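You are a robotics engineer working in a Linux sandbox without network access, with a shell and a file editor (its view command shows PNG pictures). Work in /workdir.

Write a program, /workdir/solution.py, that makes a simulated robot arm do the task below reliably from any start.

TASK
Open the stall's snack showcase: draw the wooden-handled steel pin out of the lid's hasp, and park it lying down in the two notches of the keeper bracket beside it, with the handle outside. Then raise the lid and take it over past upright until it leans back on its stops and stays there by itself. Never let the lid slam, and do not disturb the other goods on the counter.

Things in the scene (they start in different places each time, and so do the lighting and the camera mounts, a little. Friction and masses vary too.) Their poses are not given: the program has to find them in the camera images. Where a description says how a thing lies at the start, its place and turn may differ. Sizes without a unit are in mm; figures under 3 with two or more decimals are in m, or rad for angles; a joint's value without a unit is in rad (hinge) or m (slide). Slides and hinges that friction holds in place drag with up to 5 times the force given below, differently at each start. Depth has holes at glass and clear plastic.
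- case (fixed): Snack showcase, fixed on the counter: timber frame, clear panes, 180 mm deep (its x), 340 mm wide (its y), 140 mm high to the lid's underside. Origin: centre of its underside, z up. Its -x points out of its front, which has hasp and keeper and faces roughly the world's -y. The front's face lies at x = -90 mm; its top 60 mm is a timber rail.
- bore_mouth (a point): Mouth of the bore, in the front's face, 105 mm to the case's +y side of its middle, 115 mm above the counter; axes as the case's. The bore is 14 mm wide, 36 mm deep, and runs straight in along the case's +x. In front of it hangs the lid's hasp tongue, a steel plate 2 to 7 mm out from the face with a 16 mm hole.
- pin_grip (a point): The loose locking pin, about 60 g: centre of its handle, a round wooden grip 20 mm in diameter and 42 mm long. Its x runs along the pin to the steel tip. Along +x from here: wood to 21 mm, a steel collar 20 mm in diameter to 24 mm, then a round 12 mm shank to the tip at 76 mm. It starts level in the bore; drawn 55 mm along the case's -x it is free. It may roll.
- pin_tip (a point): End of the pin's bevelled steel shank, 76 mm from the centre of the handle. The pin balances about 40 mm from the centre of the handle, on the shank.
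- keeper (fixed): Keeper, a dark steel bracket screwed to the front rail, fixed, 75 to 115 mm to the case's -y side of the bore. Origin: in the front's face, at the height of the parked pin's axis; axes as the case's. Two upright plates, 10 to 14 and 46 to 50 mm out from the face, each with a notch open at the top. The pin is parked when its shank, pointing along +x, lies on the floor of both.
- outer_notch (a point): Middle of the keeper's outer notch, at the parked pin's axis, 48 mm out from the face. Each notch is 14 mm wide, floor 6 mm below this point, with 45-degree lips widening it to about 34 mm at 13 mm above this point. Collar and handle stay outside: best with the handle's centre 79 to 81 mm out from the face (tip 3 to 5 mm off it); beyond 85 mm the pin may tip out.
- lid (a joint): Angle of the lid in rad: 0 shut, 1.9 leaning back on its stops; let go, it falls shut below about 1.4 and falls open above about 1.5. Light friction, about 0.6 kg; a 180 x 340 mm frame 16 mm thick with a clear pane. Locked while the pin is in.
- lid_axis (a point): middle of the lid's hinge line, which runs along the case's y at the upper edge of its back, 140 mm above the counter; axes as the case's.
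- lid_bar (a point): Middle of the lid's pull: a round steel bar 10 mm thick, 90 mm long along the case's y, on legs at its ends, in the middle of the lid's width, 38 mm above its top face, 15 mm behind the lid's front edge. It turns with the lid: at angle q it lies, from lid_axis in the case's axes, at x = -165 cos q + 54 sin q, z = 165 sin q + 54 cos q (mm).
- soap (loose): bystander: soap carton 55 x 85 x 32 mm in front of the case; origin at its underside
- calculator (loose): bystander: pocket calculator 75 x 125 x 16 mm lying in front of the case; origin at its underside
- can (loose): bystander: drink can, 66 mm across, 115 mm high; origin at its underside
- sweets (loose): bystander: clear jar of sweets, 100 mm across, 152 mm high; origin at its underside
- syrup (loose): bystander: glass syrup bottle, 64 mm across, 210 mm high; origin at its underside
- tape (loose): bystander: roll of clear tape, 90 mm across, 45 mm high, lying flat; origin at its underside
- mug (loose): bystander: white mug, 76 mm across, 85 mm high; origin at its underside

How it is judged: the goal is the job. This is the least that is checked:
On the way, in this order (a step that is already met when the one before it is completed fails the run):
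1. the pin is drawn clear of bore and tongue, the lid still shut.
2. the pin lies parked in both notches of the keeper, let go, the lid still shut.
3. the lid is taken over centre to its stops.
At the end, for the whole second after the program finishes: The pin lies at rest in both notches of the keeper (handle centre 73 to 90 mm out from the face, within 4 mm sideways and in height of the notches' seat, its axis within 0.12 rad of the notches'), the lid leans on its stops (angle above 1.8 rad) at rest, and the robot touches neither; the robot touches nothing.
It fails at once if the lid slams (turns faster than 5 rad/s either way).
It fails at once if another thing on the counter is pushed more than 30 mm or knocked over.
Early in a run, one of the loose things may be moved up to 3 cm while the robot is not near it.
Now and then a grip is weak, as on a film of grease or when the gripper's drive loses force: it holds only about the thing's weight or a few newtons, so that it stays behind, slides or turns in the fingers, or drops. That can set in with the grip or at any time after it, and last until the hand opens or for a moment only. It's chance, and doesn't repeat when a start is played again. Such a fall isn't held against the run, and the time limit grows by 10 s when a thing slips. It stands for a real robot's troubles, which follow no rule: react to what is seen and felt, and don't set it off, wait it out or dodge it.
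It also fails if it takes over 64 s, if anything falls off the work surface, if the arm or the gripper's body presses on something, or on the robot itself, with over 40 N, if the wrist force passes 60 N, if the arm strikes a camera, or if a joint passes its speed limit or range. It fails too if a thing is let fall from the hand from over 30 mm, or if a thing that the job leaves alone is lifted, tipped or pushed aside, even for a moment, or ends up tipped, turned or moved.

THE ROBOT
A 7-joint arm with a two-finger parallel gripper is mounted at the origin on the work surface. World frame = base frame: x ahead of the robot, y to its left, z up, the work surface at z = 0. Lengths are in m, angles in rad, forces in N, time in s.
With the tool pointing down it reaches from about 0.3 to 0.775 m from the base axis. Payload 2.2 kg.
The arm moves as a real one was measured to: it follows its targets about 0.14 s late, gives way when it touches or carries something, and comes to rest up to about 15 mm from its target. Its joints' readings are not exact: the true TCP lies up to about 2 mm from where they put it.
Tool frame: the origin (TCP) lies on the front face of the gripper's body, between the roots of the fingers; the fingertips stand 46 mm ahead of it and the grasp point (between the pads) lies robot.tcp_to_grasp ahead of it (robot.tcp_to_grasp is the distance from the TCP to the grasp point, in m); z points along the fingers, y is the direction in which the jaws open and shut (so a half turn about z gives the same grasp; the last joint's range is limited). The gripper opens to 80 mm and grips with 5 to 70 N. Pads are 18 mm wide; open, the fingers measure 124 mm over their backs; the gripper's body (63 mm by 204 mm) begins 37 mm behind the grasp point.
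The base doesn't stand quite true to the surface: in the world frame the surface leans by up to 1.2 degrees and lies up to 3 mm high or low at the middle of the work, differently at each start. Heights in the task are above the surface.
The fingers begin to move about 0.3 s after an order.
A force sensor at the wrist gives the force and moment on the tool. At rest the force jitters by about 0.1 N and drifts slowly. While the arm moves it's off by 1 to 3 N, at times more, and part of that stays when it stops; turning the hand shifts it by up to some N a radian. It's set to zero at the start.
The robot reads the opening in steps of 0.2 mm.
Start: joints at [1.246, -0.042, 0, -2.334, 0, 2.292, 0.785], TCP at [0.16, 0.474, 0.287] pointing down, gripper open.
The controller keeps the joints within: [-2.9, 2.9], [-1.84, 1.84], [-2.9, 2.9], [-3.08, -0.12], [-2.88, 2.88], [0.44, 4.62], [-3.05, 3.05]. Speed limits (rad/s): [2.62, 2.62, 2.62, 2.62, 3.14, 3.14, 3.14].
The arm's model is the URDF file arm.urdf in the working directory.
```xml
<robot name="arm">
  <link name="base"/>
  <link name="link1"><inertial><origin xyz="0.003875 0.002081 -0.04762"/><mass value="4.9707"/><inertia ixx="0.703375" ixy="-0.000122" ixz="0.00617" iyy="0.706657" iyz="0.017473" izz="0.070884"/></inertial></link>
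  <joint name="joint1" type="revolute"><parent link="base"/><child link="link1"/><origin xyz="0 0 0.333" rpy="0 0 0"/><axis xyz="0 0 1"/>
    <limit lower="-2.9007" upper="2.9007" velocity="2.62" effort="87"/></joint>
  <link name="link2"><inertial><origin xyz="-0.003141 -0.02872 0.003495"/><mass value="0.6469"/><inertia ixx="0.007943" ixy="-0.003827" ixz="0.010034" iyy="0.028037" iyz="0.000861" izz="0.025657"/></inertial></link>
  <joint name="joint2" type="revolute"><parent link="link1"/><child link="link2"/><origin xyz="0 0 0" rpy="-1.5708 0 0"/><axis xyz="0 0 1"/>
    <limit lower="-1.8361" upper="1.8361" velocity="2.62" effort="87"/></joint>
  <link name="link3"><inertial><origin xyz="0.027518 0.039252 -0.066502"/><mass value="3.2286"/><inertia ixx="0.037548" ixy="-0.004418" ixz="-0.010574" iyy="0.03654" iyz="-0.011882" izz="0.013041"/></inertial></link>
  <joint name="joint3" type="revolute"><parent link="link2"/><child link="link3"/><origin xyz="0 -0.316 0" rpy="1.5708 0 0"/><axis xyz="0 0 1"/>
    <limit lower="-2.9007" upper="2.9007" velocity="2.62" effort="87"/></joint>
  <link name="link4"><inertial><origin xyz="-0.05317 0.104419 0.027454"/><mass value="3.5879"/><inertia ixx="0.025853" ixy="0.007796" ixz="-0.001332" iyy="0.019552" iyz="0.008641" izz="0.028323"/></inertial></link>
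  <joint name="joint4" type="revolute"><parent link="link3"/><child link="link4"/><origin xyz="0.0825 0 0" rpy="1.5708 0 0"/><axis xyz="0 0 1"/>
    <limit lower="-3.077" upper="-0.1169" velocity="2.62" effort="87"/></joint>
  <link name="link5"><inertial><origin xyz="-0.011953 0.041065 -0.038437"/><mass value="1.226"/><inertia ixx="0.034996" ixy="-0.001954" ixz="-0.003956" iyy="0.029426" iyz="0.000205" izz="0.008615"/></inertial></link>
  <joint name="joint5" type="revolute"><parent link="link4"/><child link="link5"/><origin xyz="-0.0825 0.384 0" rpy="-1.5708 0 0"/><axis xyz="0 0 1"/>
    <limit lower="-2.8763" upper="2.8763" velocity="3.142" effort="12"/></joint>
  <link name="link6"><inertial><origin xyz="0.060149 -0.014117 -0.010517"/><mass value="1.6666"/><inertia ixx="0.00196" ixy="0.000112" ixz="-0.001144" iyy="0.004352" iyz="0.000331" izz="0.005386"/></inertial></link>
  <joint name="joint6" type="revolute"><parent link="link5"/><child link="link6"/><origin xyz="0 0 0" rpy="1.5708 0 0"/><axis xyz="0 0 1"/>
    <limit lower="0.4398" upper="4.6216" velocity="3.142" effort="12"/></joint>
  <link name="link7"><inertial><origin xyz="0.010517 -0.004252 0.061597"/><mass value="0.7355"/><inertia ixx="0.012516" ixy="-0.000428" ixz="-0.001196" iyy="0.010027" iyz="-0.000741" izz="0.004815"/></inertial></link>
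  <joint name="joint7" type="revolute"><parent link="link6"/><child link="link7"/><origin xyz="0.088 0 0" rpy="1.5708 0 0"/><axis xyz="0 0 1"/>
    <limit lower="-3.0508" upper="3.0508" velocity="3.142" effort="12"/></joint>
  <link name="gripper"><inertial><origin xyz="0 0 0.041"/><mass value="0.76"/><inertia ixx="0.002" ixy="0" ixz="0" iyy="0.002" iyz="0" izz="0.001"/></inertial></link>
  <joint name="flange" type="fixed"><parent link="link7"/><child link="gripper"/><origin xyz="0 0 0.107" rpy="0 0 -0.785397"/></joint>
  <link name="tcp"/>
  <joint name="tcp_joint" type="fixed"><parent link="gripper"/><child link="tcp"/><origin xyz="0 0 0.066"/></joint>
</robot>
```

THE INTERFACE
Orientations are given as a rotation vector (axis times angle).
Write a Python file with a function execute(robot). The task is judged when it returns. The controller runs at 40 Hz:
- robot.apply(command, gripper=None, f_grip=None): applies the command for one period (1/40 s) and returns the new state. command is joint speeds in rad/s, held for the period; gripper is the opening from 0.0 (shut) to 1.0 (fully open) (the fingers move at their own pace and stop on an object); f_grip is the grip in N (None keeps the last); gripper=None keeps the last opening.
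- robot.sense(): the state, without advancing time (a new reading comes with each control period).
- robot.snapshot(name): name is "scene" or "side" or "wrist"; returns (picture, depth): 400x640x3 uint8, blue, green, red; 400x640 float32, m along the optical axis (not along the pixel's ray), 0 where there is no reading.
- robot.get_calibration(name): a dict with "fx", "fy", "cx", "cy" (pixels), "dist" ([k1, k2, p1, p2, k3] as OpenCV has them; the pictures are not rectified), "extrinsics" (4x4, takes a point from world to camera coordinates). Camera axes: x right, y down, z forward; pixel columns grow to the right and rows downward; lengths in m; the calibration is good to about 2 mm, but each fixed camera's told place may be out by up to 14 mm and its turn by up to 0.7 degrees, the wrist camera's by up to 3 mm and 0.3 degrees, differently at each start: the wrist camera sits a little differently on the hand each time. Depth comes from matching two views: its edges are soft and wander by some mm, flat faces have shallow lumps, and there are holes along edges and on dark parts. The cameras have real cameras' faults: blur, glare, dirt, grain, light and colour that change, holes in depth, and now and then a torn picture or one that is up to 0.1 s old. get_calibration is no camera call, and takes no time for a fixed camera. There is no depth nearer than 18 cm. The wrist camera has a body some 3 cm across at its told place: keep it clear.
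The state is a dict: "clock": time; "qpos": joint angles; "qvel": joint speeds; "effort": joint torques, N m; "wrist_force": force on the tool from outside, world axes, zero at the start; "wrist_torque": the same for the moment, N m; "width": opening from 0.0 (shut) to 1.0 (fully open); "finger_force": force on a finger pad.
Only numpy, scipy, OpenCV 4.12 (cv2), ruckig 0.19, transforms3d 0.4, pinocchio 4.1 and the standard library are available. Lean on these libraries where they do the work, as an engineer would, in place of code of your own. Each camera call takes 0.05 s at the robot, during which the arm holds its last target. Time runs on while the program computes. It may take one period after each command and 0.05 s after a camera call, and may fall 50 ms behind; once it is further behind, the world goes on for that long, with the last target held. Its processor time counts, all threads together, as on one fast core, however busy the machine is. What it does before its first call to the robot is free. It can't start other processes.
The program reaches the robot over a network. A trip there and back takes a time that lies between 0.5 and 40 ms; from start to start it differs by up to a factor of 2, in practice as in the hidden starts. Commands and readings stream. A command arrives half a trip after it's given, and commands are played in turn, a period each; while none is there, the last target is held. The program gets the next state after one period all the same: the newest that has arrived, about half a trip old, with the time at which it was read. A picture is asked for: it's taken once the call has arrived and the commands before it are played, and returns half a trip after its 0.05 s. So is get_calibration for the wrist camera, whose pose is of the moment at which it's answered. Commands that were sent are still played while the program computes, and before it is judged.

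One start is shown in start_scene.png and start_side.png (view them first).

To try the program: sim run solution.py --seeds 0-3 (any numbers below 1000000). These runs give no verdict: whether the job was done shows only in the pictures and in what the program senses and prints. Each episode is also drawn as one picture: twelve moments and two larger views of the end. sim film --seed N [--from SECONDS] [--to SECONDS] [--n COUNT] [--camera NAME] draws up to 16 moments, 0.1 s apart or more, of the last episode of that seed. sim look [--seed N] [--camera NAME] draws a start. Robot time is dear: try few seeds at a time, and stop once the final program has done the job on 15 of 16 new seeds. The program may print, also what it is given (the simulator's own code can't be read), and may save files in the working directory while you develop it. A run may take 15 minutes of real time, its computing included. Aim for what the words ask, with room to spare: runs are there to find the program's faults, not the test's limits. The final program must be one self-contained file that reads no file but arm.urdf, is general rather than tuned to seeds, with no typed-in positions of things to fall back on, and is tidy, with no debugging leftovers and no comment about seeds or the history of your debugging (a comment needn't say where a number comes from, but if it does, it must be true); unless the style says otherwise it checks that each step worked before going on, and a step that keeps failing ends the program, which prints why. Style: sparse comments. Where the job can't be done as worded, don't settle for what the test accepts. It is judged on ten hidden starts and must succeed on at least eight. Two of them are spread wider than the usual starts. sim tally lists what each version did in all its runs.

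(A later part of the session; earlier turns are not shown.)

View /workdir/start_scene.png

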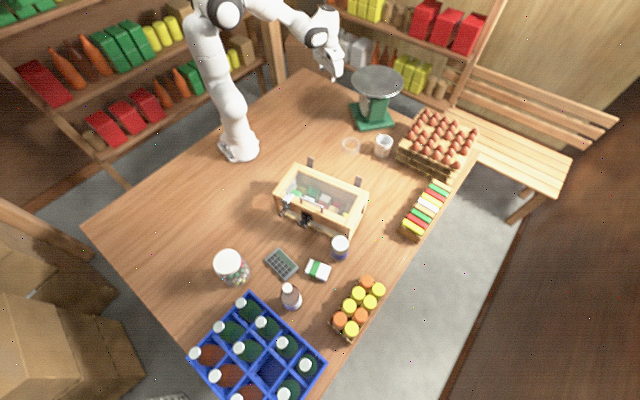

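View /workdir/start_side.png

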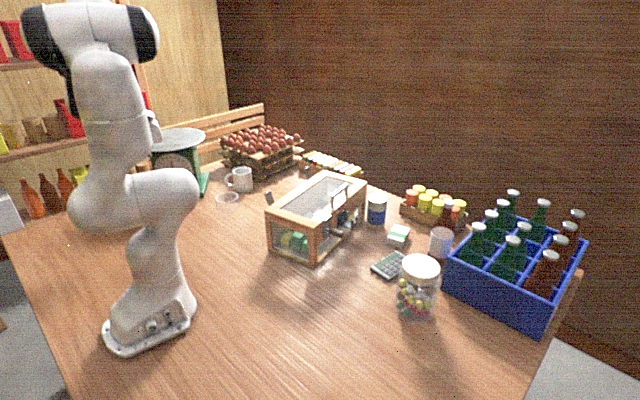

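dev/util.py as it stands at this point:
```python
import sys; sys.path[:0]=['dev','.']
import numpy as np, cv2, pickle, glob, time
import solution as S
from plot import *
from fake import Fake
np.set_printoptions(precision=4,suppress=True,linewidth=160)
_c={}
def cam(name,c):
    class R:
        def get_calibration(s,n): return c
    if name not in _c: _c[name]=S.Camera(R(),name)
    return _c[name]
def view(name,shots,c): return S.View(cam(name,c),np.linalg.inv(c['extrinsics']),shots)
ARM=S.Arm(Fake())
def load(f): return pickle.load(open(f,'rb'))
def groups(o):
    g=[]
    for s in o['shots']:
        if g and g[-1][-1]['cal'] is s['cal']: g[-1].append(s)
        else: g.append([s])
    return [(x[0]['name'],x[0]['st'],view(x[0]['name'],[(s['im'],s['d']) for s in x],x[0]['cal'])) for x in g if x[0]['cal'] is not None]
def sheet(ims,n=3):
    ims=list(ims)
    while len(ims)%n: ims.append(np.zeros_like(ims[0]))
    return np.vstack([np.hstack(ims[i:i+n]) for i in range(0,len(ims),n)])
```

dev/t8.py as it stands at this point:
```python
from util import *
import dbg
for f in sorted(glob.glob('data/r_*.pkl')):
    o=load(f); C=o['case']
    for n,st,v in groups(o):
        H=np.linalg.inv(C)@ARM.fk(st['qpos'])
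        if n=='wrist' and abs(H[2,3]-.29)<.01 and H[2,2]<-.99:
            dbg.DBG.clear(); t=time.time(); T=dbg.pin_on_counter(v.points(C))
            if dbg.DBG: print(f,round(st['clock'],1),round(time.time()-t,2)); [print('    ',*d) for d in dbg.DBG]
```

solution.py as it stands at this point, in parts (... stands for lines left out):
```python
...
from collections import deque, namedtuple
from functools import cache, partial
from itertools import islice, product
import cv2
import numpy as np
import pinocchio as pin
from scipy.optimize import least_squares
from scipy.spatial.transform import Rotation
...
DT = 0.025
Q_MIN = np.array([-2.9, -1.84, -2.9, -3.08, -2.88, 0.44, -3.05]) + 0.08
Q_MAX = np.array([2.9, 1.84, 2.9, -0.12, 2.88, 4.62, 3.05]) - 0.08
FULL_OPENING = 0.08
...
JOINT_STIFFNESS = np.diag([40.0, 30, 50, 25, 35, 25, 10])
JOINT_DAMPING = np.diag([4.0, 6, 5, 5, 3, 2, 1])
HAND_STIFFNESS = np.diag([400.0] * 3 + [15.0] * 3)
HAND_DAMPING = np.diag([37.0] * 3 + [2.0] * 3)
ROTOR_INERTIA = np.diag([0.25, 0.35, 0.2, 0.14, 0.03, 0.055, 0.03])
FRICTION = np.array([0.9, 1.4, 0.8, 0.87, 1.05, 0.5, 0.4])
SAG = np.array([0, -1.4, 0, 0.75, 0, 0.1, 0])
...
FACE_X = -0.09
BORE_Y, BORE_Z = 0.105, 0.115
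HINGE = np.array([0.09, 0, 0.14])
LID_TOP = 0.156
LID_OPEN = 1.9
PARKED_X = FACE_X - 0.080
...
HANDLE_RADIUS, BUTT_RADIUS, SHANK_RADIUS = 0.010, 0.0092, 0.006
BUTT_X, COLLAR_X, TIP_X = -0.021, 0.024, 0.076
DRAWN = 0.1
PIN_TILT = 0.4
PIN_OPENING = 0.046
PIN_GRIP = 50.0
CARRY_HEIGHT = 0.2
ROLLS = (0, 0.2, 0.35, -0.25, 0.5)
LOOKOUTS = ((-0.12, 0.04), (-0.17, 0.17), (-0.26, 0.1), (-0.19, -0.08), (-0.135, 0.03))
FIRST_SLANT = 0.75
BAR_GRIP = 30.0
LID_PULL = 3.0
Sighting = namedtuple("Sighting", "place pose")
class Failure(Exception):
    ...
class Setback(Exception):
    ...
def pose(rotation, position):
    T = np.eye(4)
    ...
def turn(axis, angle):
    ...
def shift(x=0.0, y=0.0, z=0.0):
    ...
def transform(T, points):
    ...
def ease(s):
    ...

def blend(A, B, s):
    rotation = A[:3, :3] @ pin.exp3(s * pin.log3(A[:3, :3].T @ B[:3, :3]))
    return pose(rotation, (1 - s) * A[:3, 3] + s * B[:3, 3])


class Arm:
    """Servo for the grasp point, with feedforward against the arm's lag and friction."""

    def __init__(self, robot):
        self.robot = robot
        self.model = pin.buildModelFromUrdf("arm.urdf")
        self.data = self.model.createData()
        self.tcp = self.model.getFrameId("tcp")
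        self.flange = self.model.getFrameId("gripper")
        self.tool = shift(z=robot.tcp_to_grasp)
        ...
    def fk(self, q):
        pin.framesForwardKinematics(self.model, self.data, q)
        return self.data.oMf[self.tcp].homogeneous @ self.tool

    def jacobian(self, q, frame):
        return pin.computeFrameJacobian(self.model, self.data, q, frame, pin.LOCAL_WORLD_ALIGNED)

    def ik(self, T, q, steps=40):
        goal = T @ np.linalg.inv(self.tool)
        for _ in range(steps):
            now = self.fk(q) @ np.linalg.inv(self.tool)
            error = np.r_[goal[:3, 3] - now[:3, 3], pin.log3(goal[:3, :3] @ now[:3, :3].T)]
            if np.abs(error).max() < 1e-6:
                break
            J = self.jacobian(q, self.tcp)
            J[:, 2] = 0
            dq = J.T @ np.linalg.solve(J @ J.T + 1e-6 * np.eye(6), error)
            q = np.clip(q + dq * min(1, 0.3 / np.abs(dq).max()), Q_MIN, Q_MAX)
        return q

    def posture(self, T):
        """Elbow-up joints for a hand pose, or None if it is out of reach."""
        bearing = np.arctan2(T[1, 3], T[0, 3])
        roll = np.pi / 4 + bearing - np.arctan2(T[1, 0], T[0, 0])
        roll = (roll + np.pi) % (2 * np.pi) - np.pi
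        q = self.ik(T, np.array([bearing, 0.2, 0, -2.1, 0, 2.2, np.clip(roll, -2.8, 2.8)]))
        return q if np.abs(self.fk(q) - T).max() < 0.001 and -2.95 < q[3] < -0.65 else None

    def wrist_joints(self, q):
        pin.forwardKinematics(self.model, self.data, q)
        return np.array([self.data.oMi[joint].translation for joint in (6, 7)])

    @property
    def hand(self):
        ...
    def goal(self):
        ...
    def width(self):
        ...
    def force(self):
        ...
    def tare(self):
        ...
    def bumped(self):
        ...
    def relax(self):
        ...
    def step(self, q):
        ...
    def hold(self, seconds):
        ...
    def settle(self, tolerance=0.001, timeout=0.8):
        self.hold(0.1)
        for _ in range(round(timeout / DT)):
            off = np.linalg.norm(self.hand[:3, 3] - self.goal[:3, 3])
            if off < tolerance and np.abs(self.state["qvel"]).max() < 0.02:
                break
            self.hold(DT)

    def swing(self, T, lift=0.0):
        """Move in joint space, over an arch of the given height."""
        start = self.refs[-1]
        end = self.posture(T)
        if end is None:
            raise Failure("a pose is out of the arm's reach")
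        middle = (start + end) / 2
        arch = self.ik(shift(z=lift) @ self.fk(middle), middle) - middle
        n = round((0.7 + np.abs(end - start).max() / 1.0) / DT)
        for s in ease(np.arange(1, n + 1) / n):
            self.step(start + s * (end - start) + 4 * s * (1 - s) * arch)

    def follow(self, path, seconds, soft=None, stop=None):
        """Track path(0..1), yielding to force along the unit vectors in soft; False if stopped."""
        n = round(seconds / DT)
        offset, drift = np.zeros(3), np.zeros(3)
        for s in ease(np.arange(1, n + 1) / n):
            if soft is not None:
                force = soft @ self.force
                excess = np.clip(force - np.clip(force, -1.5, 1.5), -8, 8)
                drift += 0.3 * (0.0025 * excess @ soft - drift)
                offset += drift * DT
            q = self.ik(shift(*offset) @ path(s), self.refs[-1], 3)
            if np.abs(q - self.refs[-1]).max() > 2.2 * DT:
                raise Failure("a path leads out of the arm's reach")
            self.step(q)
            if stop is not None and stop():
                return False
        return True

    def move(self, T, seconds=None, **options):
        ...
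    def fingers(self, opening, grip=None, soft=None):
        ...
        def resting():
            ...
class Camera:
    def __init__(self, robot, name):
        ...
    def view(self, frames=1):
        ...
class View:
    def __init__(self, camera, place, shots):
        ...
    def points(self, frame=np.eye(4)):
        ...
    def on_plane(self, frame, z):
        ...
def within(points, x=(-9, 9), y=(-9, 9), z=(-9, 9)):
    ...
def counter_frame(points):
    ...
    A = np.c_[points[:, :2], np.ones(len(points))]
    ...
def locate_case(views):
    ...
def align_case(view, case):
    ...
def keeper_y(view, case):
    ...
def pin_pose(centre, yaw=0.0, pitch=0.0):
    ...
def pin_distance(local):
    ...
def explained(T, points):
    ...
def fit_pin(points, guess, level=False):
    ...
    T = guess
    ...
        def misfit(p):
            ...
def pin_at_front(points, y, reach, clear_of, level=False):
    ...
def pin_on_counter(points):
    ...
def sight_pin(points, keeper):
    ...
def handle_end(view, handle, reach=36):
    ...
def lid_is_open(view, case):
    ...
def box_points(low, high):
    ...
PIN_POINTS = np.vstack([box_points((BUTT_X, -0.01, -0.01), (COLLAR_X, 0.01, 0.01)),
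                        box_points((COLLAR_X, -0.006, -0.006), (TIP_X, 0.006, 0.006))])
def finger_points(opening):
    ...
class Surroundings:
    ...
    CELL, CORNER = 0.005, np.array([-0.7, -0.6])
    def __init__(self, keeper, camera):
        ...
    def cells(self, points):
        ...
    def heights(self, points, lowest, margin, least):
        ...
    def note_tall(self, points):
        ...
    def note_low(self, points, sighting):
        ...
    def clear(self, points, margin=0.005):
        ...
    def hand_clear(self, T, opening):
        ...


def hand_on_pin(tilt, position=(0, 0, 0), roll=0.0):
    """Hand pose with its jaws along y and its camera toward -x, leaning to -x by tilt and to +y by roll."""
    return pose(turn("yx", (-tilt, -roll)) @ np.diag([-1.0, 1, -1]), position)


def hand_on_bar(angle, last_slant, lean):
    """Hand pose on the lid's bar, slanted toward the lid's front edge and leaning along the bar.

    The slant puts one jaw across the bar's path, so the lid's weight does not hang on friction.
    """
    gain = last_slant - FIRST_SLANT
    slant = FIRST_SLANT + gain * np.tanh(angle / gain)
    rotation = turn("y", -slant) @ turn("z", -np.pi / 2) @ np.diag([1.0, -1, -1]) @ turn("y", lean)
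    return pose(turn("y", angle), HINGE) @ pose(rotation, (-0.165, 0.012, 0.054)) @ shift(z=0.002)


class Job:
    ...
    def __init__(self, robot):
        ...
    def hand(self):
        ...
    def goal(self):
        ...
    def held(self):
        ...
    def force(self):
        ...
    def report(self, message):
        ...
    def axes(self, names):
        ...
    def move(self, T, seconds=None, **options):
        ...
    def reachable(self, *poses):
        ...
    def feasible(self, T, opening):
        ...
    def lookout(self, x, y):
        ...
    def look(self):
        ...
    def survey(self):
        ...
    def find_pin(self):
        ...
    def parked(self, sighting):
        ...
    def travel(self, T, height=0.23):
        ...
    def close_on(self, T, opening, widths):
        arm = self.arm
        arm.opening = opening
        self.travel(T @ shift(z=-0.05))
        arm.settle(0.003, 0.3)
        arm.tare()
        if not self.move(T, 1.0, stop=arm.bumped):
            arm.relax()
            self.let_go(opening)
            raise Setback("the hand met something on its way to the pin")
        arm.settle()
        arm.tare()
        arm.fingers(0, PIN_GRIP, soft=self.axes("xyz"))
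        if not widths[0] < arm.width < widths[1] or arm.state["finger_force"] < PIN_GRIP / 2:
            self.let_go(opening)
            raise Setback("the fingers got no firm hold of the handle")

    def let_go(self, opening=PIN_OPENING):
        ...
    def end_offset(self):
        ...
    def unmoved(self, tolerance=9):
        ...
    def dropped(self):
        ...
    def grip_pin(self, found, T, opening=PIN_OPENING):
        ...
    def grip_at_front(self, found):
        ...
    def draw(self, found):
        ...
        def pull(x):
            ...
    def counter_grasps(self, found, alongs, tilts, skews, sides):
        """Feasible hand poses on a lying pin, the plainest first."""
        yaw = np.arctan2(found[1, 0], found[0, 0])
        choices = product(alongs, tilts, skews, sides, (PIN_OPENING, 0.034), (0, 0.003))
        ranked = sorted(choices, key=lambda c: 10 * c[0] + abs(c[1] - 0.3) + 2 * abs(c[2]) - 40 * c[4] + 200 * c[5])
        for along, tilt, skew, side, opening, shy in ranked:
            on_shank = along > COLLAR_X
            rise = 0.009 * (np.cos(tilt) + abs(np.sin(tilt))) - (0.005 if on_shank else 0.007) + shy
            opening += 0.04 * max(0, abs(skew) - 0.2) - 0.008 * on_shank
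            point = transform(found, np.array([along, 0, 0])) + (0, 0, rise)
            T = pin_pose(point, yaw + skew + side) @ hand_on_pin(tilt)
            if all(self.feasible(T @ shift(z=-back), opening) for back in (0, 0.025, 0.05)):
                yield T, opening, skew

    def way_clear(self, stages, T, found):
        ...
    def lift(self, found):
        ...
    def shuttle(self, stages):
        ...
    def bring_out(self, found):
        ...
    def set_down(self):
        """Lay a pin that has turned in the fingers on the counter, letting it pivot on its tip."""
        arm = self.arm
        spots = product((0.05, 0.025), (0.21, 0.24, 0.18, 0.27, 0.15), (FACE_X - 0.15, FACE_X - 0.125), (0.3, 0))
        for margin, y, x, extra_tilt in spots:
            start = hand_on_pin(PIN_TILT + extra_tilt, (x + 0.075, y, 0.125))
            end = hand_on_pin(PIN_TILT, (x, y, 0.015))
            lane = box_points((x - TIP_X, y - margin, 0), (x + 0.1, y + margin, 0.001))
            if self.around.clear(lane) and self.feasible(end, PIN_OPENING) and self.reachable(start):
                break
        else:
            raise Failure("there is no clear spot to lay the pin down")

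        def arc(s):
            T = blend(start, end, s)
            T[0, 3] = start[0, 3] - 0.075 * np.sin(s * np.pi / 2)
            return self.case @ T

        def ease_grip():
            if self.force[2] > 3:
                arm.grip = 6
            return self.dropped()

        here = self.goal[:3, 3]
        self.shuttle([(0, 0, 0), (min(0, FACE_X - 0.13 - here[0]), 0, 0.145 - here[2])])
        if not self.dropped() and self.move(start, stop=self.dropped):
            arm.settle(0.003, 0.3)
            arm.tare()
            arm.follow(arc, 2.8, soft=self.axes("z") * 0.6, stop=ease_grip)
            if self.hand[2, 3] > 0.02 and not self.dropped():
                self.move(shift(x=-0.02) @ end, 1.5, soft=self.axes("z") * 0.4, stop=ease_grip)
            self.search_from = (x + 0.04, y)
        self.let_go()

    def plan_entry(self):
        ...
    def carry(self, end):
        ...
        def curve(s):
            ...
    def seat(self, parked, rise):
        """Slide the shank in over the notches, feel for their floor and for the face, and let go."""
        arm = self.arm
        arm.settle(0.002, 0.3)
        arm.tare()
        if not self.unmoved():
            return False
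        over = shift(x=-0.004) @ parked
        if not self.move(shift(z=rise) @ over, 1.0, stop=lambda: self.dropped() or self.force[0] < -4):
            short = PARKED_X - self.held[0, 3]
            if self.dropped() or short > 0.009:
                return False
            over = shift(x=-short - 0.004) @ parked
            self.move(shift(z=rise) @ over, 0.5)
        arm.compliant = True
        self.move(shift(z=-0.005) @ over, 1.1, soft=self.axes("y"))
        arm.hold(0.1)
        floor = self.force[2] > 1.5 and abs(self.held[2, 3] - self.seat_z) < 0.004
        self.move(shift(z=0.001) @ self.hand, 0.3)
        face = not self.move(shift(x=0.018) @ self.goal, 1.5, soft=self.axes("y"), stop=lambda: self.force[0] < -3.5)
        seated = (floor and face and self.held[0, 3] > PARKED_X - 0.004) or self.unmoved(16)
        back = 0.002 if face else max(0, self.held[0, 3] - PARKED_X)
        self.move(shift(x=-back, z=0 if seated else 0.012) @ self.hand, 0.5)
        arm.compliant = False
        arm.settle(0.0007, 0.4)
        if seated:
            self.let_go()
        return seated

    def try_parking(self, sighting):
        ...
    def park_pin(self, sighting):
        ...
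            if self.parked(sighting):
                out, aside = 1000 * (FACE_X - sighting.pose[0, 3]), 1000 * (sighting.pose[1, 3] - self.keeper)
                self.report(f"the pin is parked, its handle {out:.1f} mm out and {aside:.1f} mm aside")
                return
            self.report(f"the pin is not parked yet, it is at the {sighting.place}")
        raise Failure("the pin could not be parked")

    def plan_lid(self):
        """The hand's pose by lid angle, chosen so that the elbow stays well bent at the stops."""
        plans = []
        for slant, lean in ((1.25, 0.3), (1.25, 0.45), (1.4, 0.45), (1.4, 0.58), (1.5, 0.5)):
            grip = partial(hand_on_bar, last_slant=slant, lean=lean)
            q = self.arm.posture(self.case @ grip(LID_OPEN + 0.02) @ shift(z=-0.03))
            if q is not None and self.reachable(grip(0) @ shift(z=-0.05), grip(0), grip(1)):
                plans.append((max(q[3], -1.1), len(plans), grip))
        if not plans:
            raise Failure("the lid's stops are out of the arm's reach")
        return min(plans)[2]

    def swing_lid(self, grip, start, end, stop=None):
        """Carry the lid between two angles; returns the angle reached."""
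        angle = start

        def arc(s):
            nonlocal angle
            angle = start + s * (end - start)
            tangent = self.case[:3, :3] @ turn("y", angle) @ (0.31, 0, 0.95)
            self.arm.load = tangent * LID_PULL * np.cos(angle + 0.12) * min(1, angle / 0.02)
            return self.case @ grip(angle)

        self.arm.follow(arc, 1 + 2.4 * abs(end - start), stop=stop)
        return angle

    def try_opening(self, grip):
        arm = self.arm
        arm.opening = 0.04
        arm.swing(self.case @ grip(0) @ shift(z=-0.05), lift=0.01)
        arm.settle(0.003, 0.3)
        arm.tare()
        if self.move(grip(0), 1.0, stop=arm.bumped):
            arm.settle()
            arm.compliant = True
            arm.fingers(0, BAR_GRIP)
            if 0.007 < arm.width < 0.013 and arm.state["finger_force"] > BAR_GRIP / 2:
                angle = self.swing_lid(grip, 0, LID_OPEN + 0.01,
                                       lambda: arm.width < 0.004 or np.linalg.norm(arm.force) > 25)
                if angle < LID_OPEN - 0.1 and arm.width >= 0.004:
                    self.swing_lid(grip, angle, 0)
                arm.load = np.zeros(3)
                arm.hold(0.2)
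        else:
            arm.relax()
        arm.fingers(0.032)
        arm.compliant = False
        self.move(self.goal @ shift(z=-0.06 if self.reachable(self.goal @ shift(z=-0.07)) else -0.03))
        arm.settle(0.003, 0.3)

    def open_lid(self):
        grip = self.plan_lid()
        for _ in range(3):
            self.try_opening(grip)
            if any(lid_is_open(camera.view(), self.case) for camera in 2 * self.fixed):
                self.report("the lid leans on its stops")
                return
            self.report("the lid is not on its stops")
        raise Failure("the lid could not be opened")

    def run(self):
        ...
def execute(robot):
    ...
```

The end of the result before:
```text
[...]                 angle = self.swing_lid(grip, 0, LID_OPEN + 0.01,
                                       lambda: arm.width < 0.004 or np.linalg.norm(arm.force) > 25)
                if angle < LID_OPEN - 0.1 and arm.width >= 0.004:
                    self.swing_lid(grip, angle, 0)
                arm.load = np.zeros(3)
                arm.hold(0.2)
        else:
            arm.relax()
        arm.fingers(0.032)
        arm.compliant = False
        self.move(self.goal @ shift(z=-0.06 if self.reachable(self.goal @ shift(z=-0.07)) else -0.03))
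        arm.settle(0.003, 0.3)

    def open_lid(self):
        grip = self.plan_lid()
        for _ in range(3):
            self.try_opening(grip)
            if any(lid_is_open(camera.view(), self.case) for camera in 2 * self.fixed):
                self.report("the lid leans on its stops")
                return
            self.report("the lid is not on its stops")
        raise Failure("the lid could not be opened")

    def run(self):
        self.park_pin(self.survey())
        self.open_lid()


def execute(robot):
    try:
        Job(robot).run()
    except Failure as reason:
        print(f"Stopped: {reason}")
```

```bash
cd /workdir; python3 - <<'E'
s=open('solution.py').read()
def rep(a,b):
    global s
    assert s.count(a)==1,(s.count(a),a)
    s=s.replace(a,b)
def between(a,b,new):
    global s
    i=s.index(a); j=s.index(b,i); s=s[:i]+new+s[j:]
rep('''            if np.abs(q - self.refs[-1]).max() > 2.2 * DT:
                raise Failure("a path leads out of the arm's reach")
            self.step(q)
''','''            periods = int(np.abs(q - self.refs[-1]).max() / (1.9 * DT)) + 1
            if periods > 3:
                raise Failure("a path leads out of the arm's reach")
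            for part in np.linspace(self.refs[-1], q, periods + 1)[1:]:
                self.step(part)
''')
between("        self.move(shift(z=0.001) @ self.hand, 0.3)","        arm.compliant = False\n        arm.settle(0.0007",'''        self.move(shift(z=0.001) @ self.hand if floor else over, 0.3)
        seen = self.unmoved(16)
        face = not self.move(shift(x=0.018) @ self.goal, 1.5, soft=self.axes("y"), stop=lambda: self.force[0] < -3.5)
        seated = seen or (floor and face and self.held[0, 3] > PARKED_X - 0.004)
        seated = seated and not self.dropped()
        self.move(shift(x=-0.002, z=0 if seated else 0.012) @ self.hand, 0.5)
''')
rep('''    def try_opening(self, grip):
        arm = self.arm
''','''    def try_opening(self, grip):
        """Take the lid by its bar to its stops; if it will not go, lower it again and return False."""
        arm, angle = self.arm, 0.0
''')
rep('''        arm.settle(0.003, 0.3)

    def open_lid''','''        arm.settle(0.003, 0.3)
        return angle >= LID_OPEN - 0.1

    def open_lid''')
between("            self.try_opening(grip)\n",'''        raise Failure("the lid could''','''            carried = self.try_opening(grip)
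            if any(lid_is_open(camera.view(), self.case) for camera in 2 * self.fixed):
                self.report("the lid leans on its stops")
                return
            if carried:
                raise Failure("the lid was taken over centre but is not seen on its stops")
            self.report("the lid did not come with the hand")
''')
rep('''"""Servo for the grasp point, with feedforward against the arm's lag and friction."""''','''"""Servo for the grasp point, with feedforward against the arm's lag and friction.

    While compliant is set the integrator rests, so that contact forces stay small.
    """''')
open('solution.py','w').write(s)
E
cat > dev/dry.py <<'E'
from util import *
from multiprocessing import Pool
class Ideal:
    tcp_to_grasp=.0374
    def __init__(s): s.q=np.array([1.246,-.042,0,-2.334,0,2.292,.785]); s.t=0; s.w=1; s.obj=.019; s.Q=[]; s.job=None
    def sense(s): return dict(clock=s.t,qpos=s.q.copy(),qvel=np.zeros(7),wrist_force=np.zeros(3),width=s.w,finger_force=50.)
    def apply(s,c,g,f):
        s.q=s.job.arm.refs[-2]; s.t+=.025; s.w=max(g,s.obj/.08); s.Q.append((s.q,s.w*.08,s.obj)); return s.sense()
def one(a):
    x,y,yaw,k,slip=a; r=Ideal(); j=S.Job.__new__(S.Job); r.job=j; j.arm=S.Arm(r); j.case=C=S.pose(S.turn('z',np.pi/2+yaw),(x,y,0)); j.keeper=k; j.seat_z=.1135
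    j.around=S.Surroundings(k,np.array([.0666,-.0246,-.0845])); j.end_offset=lambda:(np.zeros(2),.7)
    try:
        j.arm.swing(C@j.lookout(-.12,.04),.07)
        j.try_parking(S.Sighting('bore',S.shift(-.123,.105,.1135))) if not slip else None
        if slip:
            j.draw(S.shift(-.123,.105,.1135)); p,e=j.plan_entry(); j.carry(S.shift(*e)@p); j.set_down(); sx,sy=j.search_from
            v=j.lookout(sx,sy); j.travel(v if v is not None else j.lookout(-.12,.04)); j.try_parking(S.Sighting('counter',S.pin_pose((sx-.04,sy,.0115),slip-1,.08)))
        j.travel(j.lookout(-.12,.04)); r.obj=.0093; g=j.plan_lid(); j.try_opening(g)
    except (S.Failure,S.Setback) as e: return a,'FAIL %s t=%.1f'%(e,r.t)
    Q=np.array([q for q,w,o in r.Q]); Ci=np.linalg.inv(C); hit=[]
    for i,(q,w,o) in enumerate(r.Q[::3]):
        T=Ci@ARM.fk(q)
        if not j.around.clear(S.transform(T,j.around.body),.004): hit.append(round(i*.075,1))
    v=(abs(np.diff(Q,axis=0))/.025).max()
    return a,('HIT %s'%hit[:3] if hit else 'ok')+' v=%.2f t=%.1f'%(v,r.t)
if __name__=='__main__':
    rng=np.random.default_rng(1)
    for name,sc,n,slip in (('usual',1,40,0),('x1.5',1.5,150,0),('slip',1.3,60,1)):
        A=[(*np.round(np.array([.58,.025,0])+rng.uniform(-1,1,3)*np.array([.055,.105,.3])*sc,3),round(rng.uniform(-.01,.03),3),slip*rng.choice([1,1+np.pi])) for i in range(n)]
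        R=Pool(4).map(one,A); ok=[m for a,m in R if m[:2]=='ok']; print(name,len(ok),'/',n,max(m[3:9] for m in ok),max(m[-4:] for m in ok))
        for a,m in R:
            if m[:2]!='ok': print('  ',np.array(a),m)
E
OMP_NUM_THREADS=1 python3 dev/dry.py
cat > dev/t9.py <<'E'
from util import *
for f in sorted(glob.glob('data/r_*.pkl')):
    o=load(f); g=groups(o); C=o['case']
    j=S.Job.__new__(S.Job); j.arm=ARM; j.case=C; j.keeper=o['keeper']; j.seat_z=.1135; j.grasp=S.hand_on_pin(.4)
    j.around=S.Surroundings(j.keeper,np.array([.0666,-.0246,-.0845]))
    for n,st,v in g[:2]: j.around.note_tall(S.within(v.points(C), x=(-0.7, -.09), y=(-0.6, 0.35)))
    j.around.note_low(g[2][2].points(C),None); p,e=j.plan_entry(); out=[]
    for n,st,v in g:
        H=np.linalg.inv(C)@ARM.fk(st['qpos'])
        if n=='wrist' and abs(H[2,3]-.29)<.01 and H[2,2]<-.99:
            s=S.sight_pin(v.points(C),j.keeper); out.append(None if s is None else s.place+('*' if j.parked(s) else ''))
    print(f,e,round(p[2,1],2),out)
E
python3 dev/t9.py
```

```text
usual 40 / 40 v=1.89 28.5
x1.5 149 / 150 v=1.90 29.5
   [ 0.657  0.18  -0.412  0.023  0.   ] FAIL the lid's stops are out of the arm's reach t=16.0
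slip 57 / 60 v=1.90 47.7
   [ 0.536  -0.011  -0.378   0.008   4.1416] FAIL a pose is out of the arm's reach t=15.8
   [ 0.589  0.144 -0.375  0.025  1.   ] FAIL a path leads out of the arm's reach t=37.5
   [ 0.52    0.122  -0.144  -0.002   4.1416] FAIL a pose is out of the arm's reach t=15.9
data/r_219107314.pkl [-0.054  0.     0.012] 0.0 ['bore', 'keeper*']
data/r_219111016.pkl [-0.054  0.     0.012] 0.0 ['bore', 'keeper*']
data/r_219248808.pkl [-0.054  0.     0.012] 0.0 ['bore', 'keeper*']
data/r_219249754.pkl [-0.054  0.     0.012] 0.0 ['bore', 'keeper*']
data/r_219252524.pkl [-0.054  0.     0.012] 0.0 ['bore', 'keeper*']
data/r_219288550.pkl [-0.054  0.     0.012] 0.0 ['bore', 'keeper*']
data/r_219292474.pkl [-0.054  0.     0.012] 0.0 ['bore', 'keeper*']
data/r_219293554.pkl [-0.054  0.     0.012] 0.0 ['bore', 'keeper*']
data/r_219297998.pkl [-0.054  0.     0.012] 0.0 ['bore', 'keeper*']
data/r_219872622.pkl [-0.054  0.     0.012] 0.0 ['bore', 'bore', 'keeper*']
data/r_219925985.pkl [-0.054  0.     0.012] 0.0 ['bore', 'counter', 'keeper*']
data/r_220003657.pkl [-0.054  0.     0.012] 0.0 ['bore', 'keeper*']
data/r_220052285.pkl [-0.054  0.     0.012] 0.0 ['bore', 'keeper*']
data/r_220133228.pkl [-0.054  0.     0.012] 0.0 ['bore', 'counter', 'keeper*']
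data/r_220212448.pkl [-0.054  0.     0.012] 0.0 ['bore', 'counter', 'keeper*']
data/r_220517109.pkl [-0.054  0.     0.012] 0.0 ['bore', 'bore', 'counter', 'keeper*']
data/r_220582613.pkl [-0.054  0.     0.012] 0.0 ['bore', 'counter', 'counter', 'keeper*']
```

```bash
cd /workdir; cat > dev/t10.py <<'E'
import dry,traceback
from util import *
class F(Exception):
    def __init__(s,m): super().__init__(m); print([ (f.name,f.lineno) for f in traceback.extract_stack()[2:-1]], sys._getframe(1).f_locals['self'].refs[-1] if hasattr(sys._getframe(1).f_locals['self'],'refs') else '')
S.Failure=F
for a in [(0.536,-0.011,-0.378,0.008,4.1416),(0.589,0.144,-0.375,0.025,1.),(0.589,0.144,-0.375,0.025,0),(0.52,0.122,-0.144,-0.002,4.1416)]: print(dry.one(a))
E
python3 dev/t10.py
```

```text
[('try_parking', 956), ('lift', 832), ('grip_pin', 767), ('close_on', 732), ('travel', 725), ('swing', 211)] [-0.4204 -0.8122  0.     -2.8781 -0.      2.0659  2.3138]
((0.536, -0.011, -0.378, 0.008, 4.1416), "FAIL a pose is out of the arm's reach t=15.8")
[('try_opening', 1021), ('swing_lid', 1006), ('follow', 231)] [ 0.4266  0.0897  0.     -2.2885  1.3919  3.2283  0.3316]
((0.589, 0.144, -0.375, 0.025, 1.0), "FAIL a path leads out of the arm's reach t=37.5")
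[('try_opening', 1021), ('swing_lid', 1006), ('follow', 231)] [ 0.4266  0.0897  0.     -2.2885  1.3919  3.2283  0.3316]
((0.589, 0.144, -0.375, 0.025, 0), "FAIL a path leads out of the arm's reach t=24.5")
[('try_parking', 956), ('lift', 832), ('grip_pin', 767), ('close_on', 732), ('travel', 725), ('swing', 211)] [-0.1602 -0.8359  0.     -2.8908 -0.      2.0549  2.34  ]
((0.52, 0.122, -0.144, -0.002, 4.1416), "FAIL a pose is out of the arm's reach t=15.9")
```

```bash
cd /workdir; python3 - <<'E'
s=open('solution.py').read()
def rep(a,b):
    global s
    assert s.count(a)==1,(s.count(a),a)
    s=s.replace(a,b)
rep('''    def ik(self, T, q, steps=40):
''','''    def ik(self, T, q, steps=40, swivel=0.0):
        """Joints near q for a hand pose; swivel (0 to 1) is how freely the elbow may swing out."""
        weights = np.array([1, 1, swivel, 1, 1, 1, 1])
''')
rep('''            J = self.jacobian(q, self.tcp)
            J[:, 2] = 0
            dq = J.T @''','''            J = self.jacobian(q, self.tcp) * weights
            dq = weights * J.T.T.T.T.T.T @''' .replace("weights * J.T.T.T.T.T.T @","(J * weights).T @"))
open('solution.py','w').write(s)
E
cat > dev/t11.py <<'E'
from util import *
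from multiprocessing import Pool
def one(a):
    x,y,yaw=a; j=S.Job.__new__(S.Job); j.arm=ARM; j.case=C=S.pose(S.turn('z',np.pi/2+yaw),(x,y,0))
    try: g=j.plan_lid()
    except S.Failure: return [0]*8
    path=[C@g(0)@S.shift(z=-b) for b in np.linspace(.05,0,6)]+[C@g(t) for t in np.linspace(0,1.91,39)[1:]]; r=[]
    for w in (0,.4,.7,1):
        q=ARM.posture(path[0]); Q=[q]
        for T in path: Q.append(ARM.ik(T,Q[-1],10,w))
        r+=[abs(np.diff(Q,axis=0)).max()/.05,abs(np.array(Q)[:,2]).max()]
    return r
rng=np.random.default_rng(1)
for sc in (1,1.5):
    A=np.array([.58,.025,0])+rng.uniform(-1,1,(400,3))*np.array([.055,.105,.3])*sc
    R=np.array(Pool(4).map(one,A)); print(np.percentile(R,[50,90,97,99,100],axis=0).round(2)); print(np.c_[A,R][np.argsort(-R[:,4])[:4]].round(2))
E
OMP_NUM_THREADS=1 python3 dev/t11.py
```

```text
[[1.9  0.   1.87 0.1  1.85 0.24 1.83 0.37]
 [2.16 0.   2.13 0.2  2.12 0.48 2.12 0.76]
 [2.4  0.   2.39 0.24 2.38 0.59 2.38 0.98]
 [3.37 0.   3.3  0.26 3.22 0.66 3.15 1.13]
 [4.26 0.   4.26 0.29 4.26 0.73 4.26 1.19]]
[[ 0.59  0.11 -0.3   4.26  0.    4.26  0.03  4.26  0.08  4.26  0.12]
 [ 0.6   0.11 -0.27  3.94  0.    3.93  0.03  3.92  0.06  3.92  0.09]
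 [ 0.6   0.1  -0.27  3.72  0.    3.71  0.02  3.7   0.06  3.69  0.09]
 [ 0.62  0.12 -0.29  3.46  0.    3.4   0.06  3.33  0.14  3.28  0.21]]
[[ 1.94  0.    1.91  0.12  1.86  0.28  1.84  0.42]
 [ 3.06  0.    2.98  0.26  2.87  0.65  2.78  1.  ]
 [ 5.93  0.    5.16  0.32  5.03  0.75  4.97  1.19]
 [13.17  0.    7.5   0.35  6.21  0.81  7.07  1.29]
 [25.52  0.   19.29  0.89 14.8   0.93 12.76  1.4 ]]
[[ 0.59  0.14 -0.39 25.52  0.   19.29  0.45 14.8   0.86 12.76  1.12]
 [ 0.59  0.17 -0.33 20.79  0.   15.23  0.36 12.01  0.72 10.23  0.98]
 [ 0.62  0.08 -0.44 13.63  0.   11.11  0.31  9.19  0.65  8.09  0.88]
 [ 0.61  0.14 -0.35 13.16  0.   10.17  0.33  8.18  0.67  7.43  0.89]]
```

```bash
cd /workdir; python3 - <<'E'
s=open('solution.py').read()
def rep(a,b):
    global s
    assert s.count(a)==1,(s.count(a),a)
    s=s.replace(a,b)
def between(a,b,new):
    global s
    i=s.index(a); j=s.index(b,i); s=s[:i]+new+s[j:]
between("    def ik(self","        goal = T @",'''    def ik(self, T, q, steps=40):
        """Joints near q for a hand pose; the third joint, the elbow's swivel, stays as it is."""
''')
rep('''            J = self.jacobian(q, self.tcp) * weights
            dq = (J * weights).T @''','''            J = self.jacobian(q, self.tcp)
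            J[:, 2] = 0
            dq = J.T @''')
between("    def posture(self","    def wrist_joints",'''    def posture(self, T, swivel=0.0):
        """Elbow-up joints for a hand pose, or None if it is out of reach."""
        bearing = np.arctan2(T[1, 3], T[0, 3])
        roll = np.pi / 4 + bearing - np.arctan2(T[1, 0], T[0, 0])
        roll = (roll + np.pi) % (2 * np.pi) - np.pi
        q = self.ik(T, np.array([bearing - swivel, 0.2, swivel, -2.1, 0, 2.2, np.clip(roll, -2.8, 2.8)]))
        return q if self.attains(q, T) else None

    def attains(self, q, T):
        return np.abs(self.fk(q) - T).max() < 0.001 and -2.97 < q[3] < -0.65

    def trace(self, poses, swivel):
        """Joints along a path, or None if it leaves the arm's reach."""
        joints = [self.posture(poses[0], swivel)]
        if joints[0] is None:
            return None
        for T in poses[1:]:
            joints.append(self.ik(T, joints[-1], 6))
            if not self.attains(joints[-1], T):
                return None
        return np.array(joints)

''')
rep("def swing(self, T, lift=0.0):","def swing(self, T, lift=0.0, swivel=0.0):")
rep("        end = self.posture(T)\n","        end = self.posture(T, swivel)\n")
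between("    def plan_lid","    def swing_lid",'''    def plan_lid(self):
        """The hand's pose by lid angle and the elbow's swivel, clear of full stretch and of a locked wrist."""
        plans = []
        slants = ((1.25, 0.3), (1.25, 0.45), (1.4, 0.45), (1.4, 0.58), (1.5, 0.5))
        for (slant, lean), swivel in product(slants, (0, -0.5, 0.5, -0.9, 0.9)):
            grip = partial(hand_on_bar, last_slant=slant, lean=lean)
            path = [grip(angle) for angle in np.linspace(0, LID_OPEN + 0.02, 20)]
            path = [path[0] @ shift(z=-0.05), path[0] @ shift(z=-0.025)] + path + [path[-1] @ shift(z=-0.03)]
            joints = self.arm.trace([self.case @ T for T in path], swivel)
            if joints is not None:
                strain = max(0, np.abs(np.diff(joints, axis=0)).max() - 0.26) + 0.3 * max(0, joints[-1, 3] + 1.1)
                plans.append((strain, len(plans), grip, swivel))
                if strain == 0:
                    break
        if not plans:
            raise Failure("the lid's stops are out of the arm's reach")
        return min(plans)[2:]

''')
rep("def try_opening(self, grip):","def try_opening(self, grip, swivel):")
rep("shift(z=-0.05), lift=0.01)","shift(z=-0.05), 0.01, swivel)")
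rep("grip = self.plan_lid()","grip, swivel = self.plan_lid()")
rep("self.try_opening(grip)","self.try_opening(grip, swivel)")
rep('''        self.move(self.goal @ shift(z=-0.06 if self.reachable(self.goal @ shift(z=-0.07)) else -0.03))
''','''        far = arm.goal @ shift(z=-0.07)
        self.move(self.goal @ shift(z=-0.06 if arm.attains(arm.ik(far, arm.refs[-1]), far) else -0.03))
''')
rep('''            if all(self.feasible(T @ shift(z=-back), opening) for back in (0, 0.025, 0.05)):
''','''            above = (shift(z=z - point[2]) @ T @ shift(z=-back) for z, back in ((0.11, 0), (0.2, 0), (0.19, 0.05)))
            if all(self.feasible(T @ shift(z=-back), opening) for back in (0, 0.025, 0.05)) and self.reachable(*above):
''')
open('solution.py','w').write(s)
E
sed -i 's/j.try_opening(g)/j.try_opening(*g)/' dev/dry.py
cat > dev/t11.py <<'E'
from util import *
from multiprocessing import Pool
def one(a):
    x,y,yaw=a; j=S.Job.__new__(S.Job); j.arm=ARM; j.case=C=S.pose(S.turn('z',np.pi/2+yaw),(x,y,0)); t=time.time()
    try: g,sw=j.plan_lid()
    except S.Failure: return [0]*7
    t=time.time()-t
    path=[C@g(0)@S.shift(z=-b) for b in np.linspace(.05,0,6)]+[C@g(t) for t in np.linspace(0,1.91,39)[1:]]
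    Q=ARM.trace(path,sw); ez=[]
    for q in Q:
        S.pin.forwardKinematics(ARM.model,ARM.data,q); ez.append(ARM.data.oMi[4].translation[2])
    return [abs(np.diff(Q,axis=0)).max()/.05,sw,g.keywords['last_slant'],g.keywords['lean'],Q[-1,3],min(ez),t]
rng=np.random.default_rng(1)
for sc in (1,1.5):
    A=np.array([.58,.025,0])+rng.uniform(-1,1,(400,3))*np.array([.055,.105,.3])*sc
    R=np.array(Pool(4).map(one,A)); print((R[:,0]==0).sum(),(R[:,1]!=0).sum()); print(np.percentile(R[R[:,0]>0],[0,50,90,97,99,100],axis=0).round(2)); print(np.c_[A,R][np.argsort(-R[:,0])[:4]].round(2)); print(np.c_[A,R][R[:,1]!=0][:5].round(2))
E
export OMP_NUM_THREADS=1; python3 dev/t11.py; python3 dev/dry.py
```

```text
0 9
[[ 1.73 -0.9   1.25  0.3  -2.52  0.47  0.  ]
 [ 1.9   0.    1.25  0.3  -1.88  0.59  0.01]
 [ 2.16  0.    1.25  0.3  -1.46  0.62  0.01]
 [ 2.35  0.    1.25  0.3  -1.31  0.63  0.01]
 [ 2.53  0.    1.4   0.45 -1.27  0.63  0.13]
 [ 2.82  0.5   1.4   0.45 -1.13  0.63  0.2 ]]
[[ 0.6   0.1  -0.27  2.82 -0.9   1.4   0.45 -1.46  0.52  0.16]
 [ 0.54  0.13 -0.3   2.69  0.5   1.25  0.3  -1.3   0.53  0.18]
 [ 0.62  0.12 -0.29  2.64 -0.9   1.4   0.45 -1.32  0.5   0.2 ]
 [ 0.57  0.11 -0.29  2.53  0.    1.25  0.3  -1.26  0.53  0.01]]
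[[ 0.62  0.12 -0.29  2.64 -0.9   1.4   0.45 -1.32  0.5   0.2 ]
 [ 0.54  0.13 -0.3   2.69  0.5   1.25  0.3  -1.3   0.53  0.18]
 [ 0.6   0.1  -0.27  2.82 -0.9   1.4   0.45 -1.46  0.52  0.16]
 [ 0.59  0.11 -0.3   2.35 -0.9   1.25  0.3  -1.15  0.48  0.19]
 [ 0.63  0.1  -0.22  2.28 -0.9   1.4   0.45 -1.43  0.51  0.11]]
0 47
[[ 1.65 -0.9   1.25  0.3  -2.75  0.45  0.  ]
 [ 1.94  0.    1.25  0.3  -1.88  0.58  0.01]
 [ 2.47  0.    1.25  0.3  -1.28  0.62  0.06]
 [ 3.23  0.    1.4   0.45 -1.18  0.63  0.18]
 [ 4.51  0.5   1.5   0.5  -1.09  0.64  0.19]
 [ 6.73  0.9   1.5   0.5  -0.98  0.64  0.2 ]]
[[ 0.58  0.16 -0.44  6.73 -0.9   1.4   0.45 -1.09  0.47  0.19]
 [ 0.55  0.17 -0.35  5.39  0.9   1.4   0.45 -1.22  0.5   0.18]
 [ 0.57  0.18 -0.32  4.9  -0.9   1.4   0.45 -1.26  0.49  0.15]
 [ 0.59  0.14 -0.39  4.53 -0.9   1.4   0.45 -1.22  0.48  0.11]]
[[ 0.65  0.12 -0.27  2.21 -0.9   1.5   0.5  -1.3   0.49  0.15]
 [ 0.5   0.17 -0.31  2.84  0.9   1.25  0.3  -1.26  0.51  0.18]
 [ 0.51  0.03 -0.43  2.52  0.5   1.25  0.3  -1.58  0.57  0.02]
 [ 0.61  0.14 -0.35  3.43 -0.9   1.5   0.5  -1.27  0.49  0.19]
 [ 0.62  0.11 -0.43  3.6  -0.9   1.5   0.5  -1.19  0.48  0.2 ]]
usual 40 / 40 v=1.60 28.2
x1.5 149 / 150 v=1.84 28.6
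   [ 0.657  0.18  -0.412  0.023  0.   ] FAIL the lid's stops are out of the arm's reach t=16.0
slip 60 / 60 v=1.90 47.7
```

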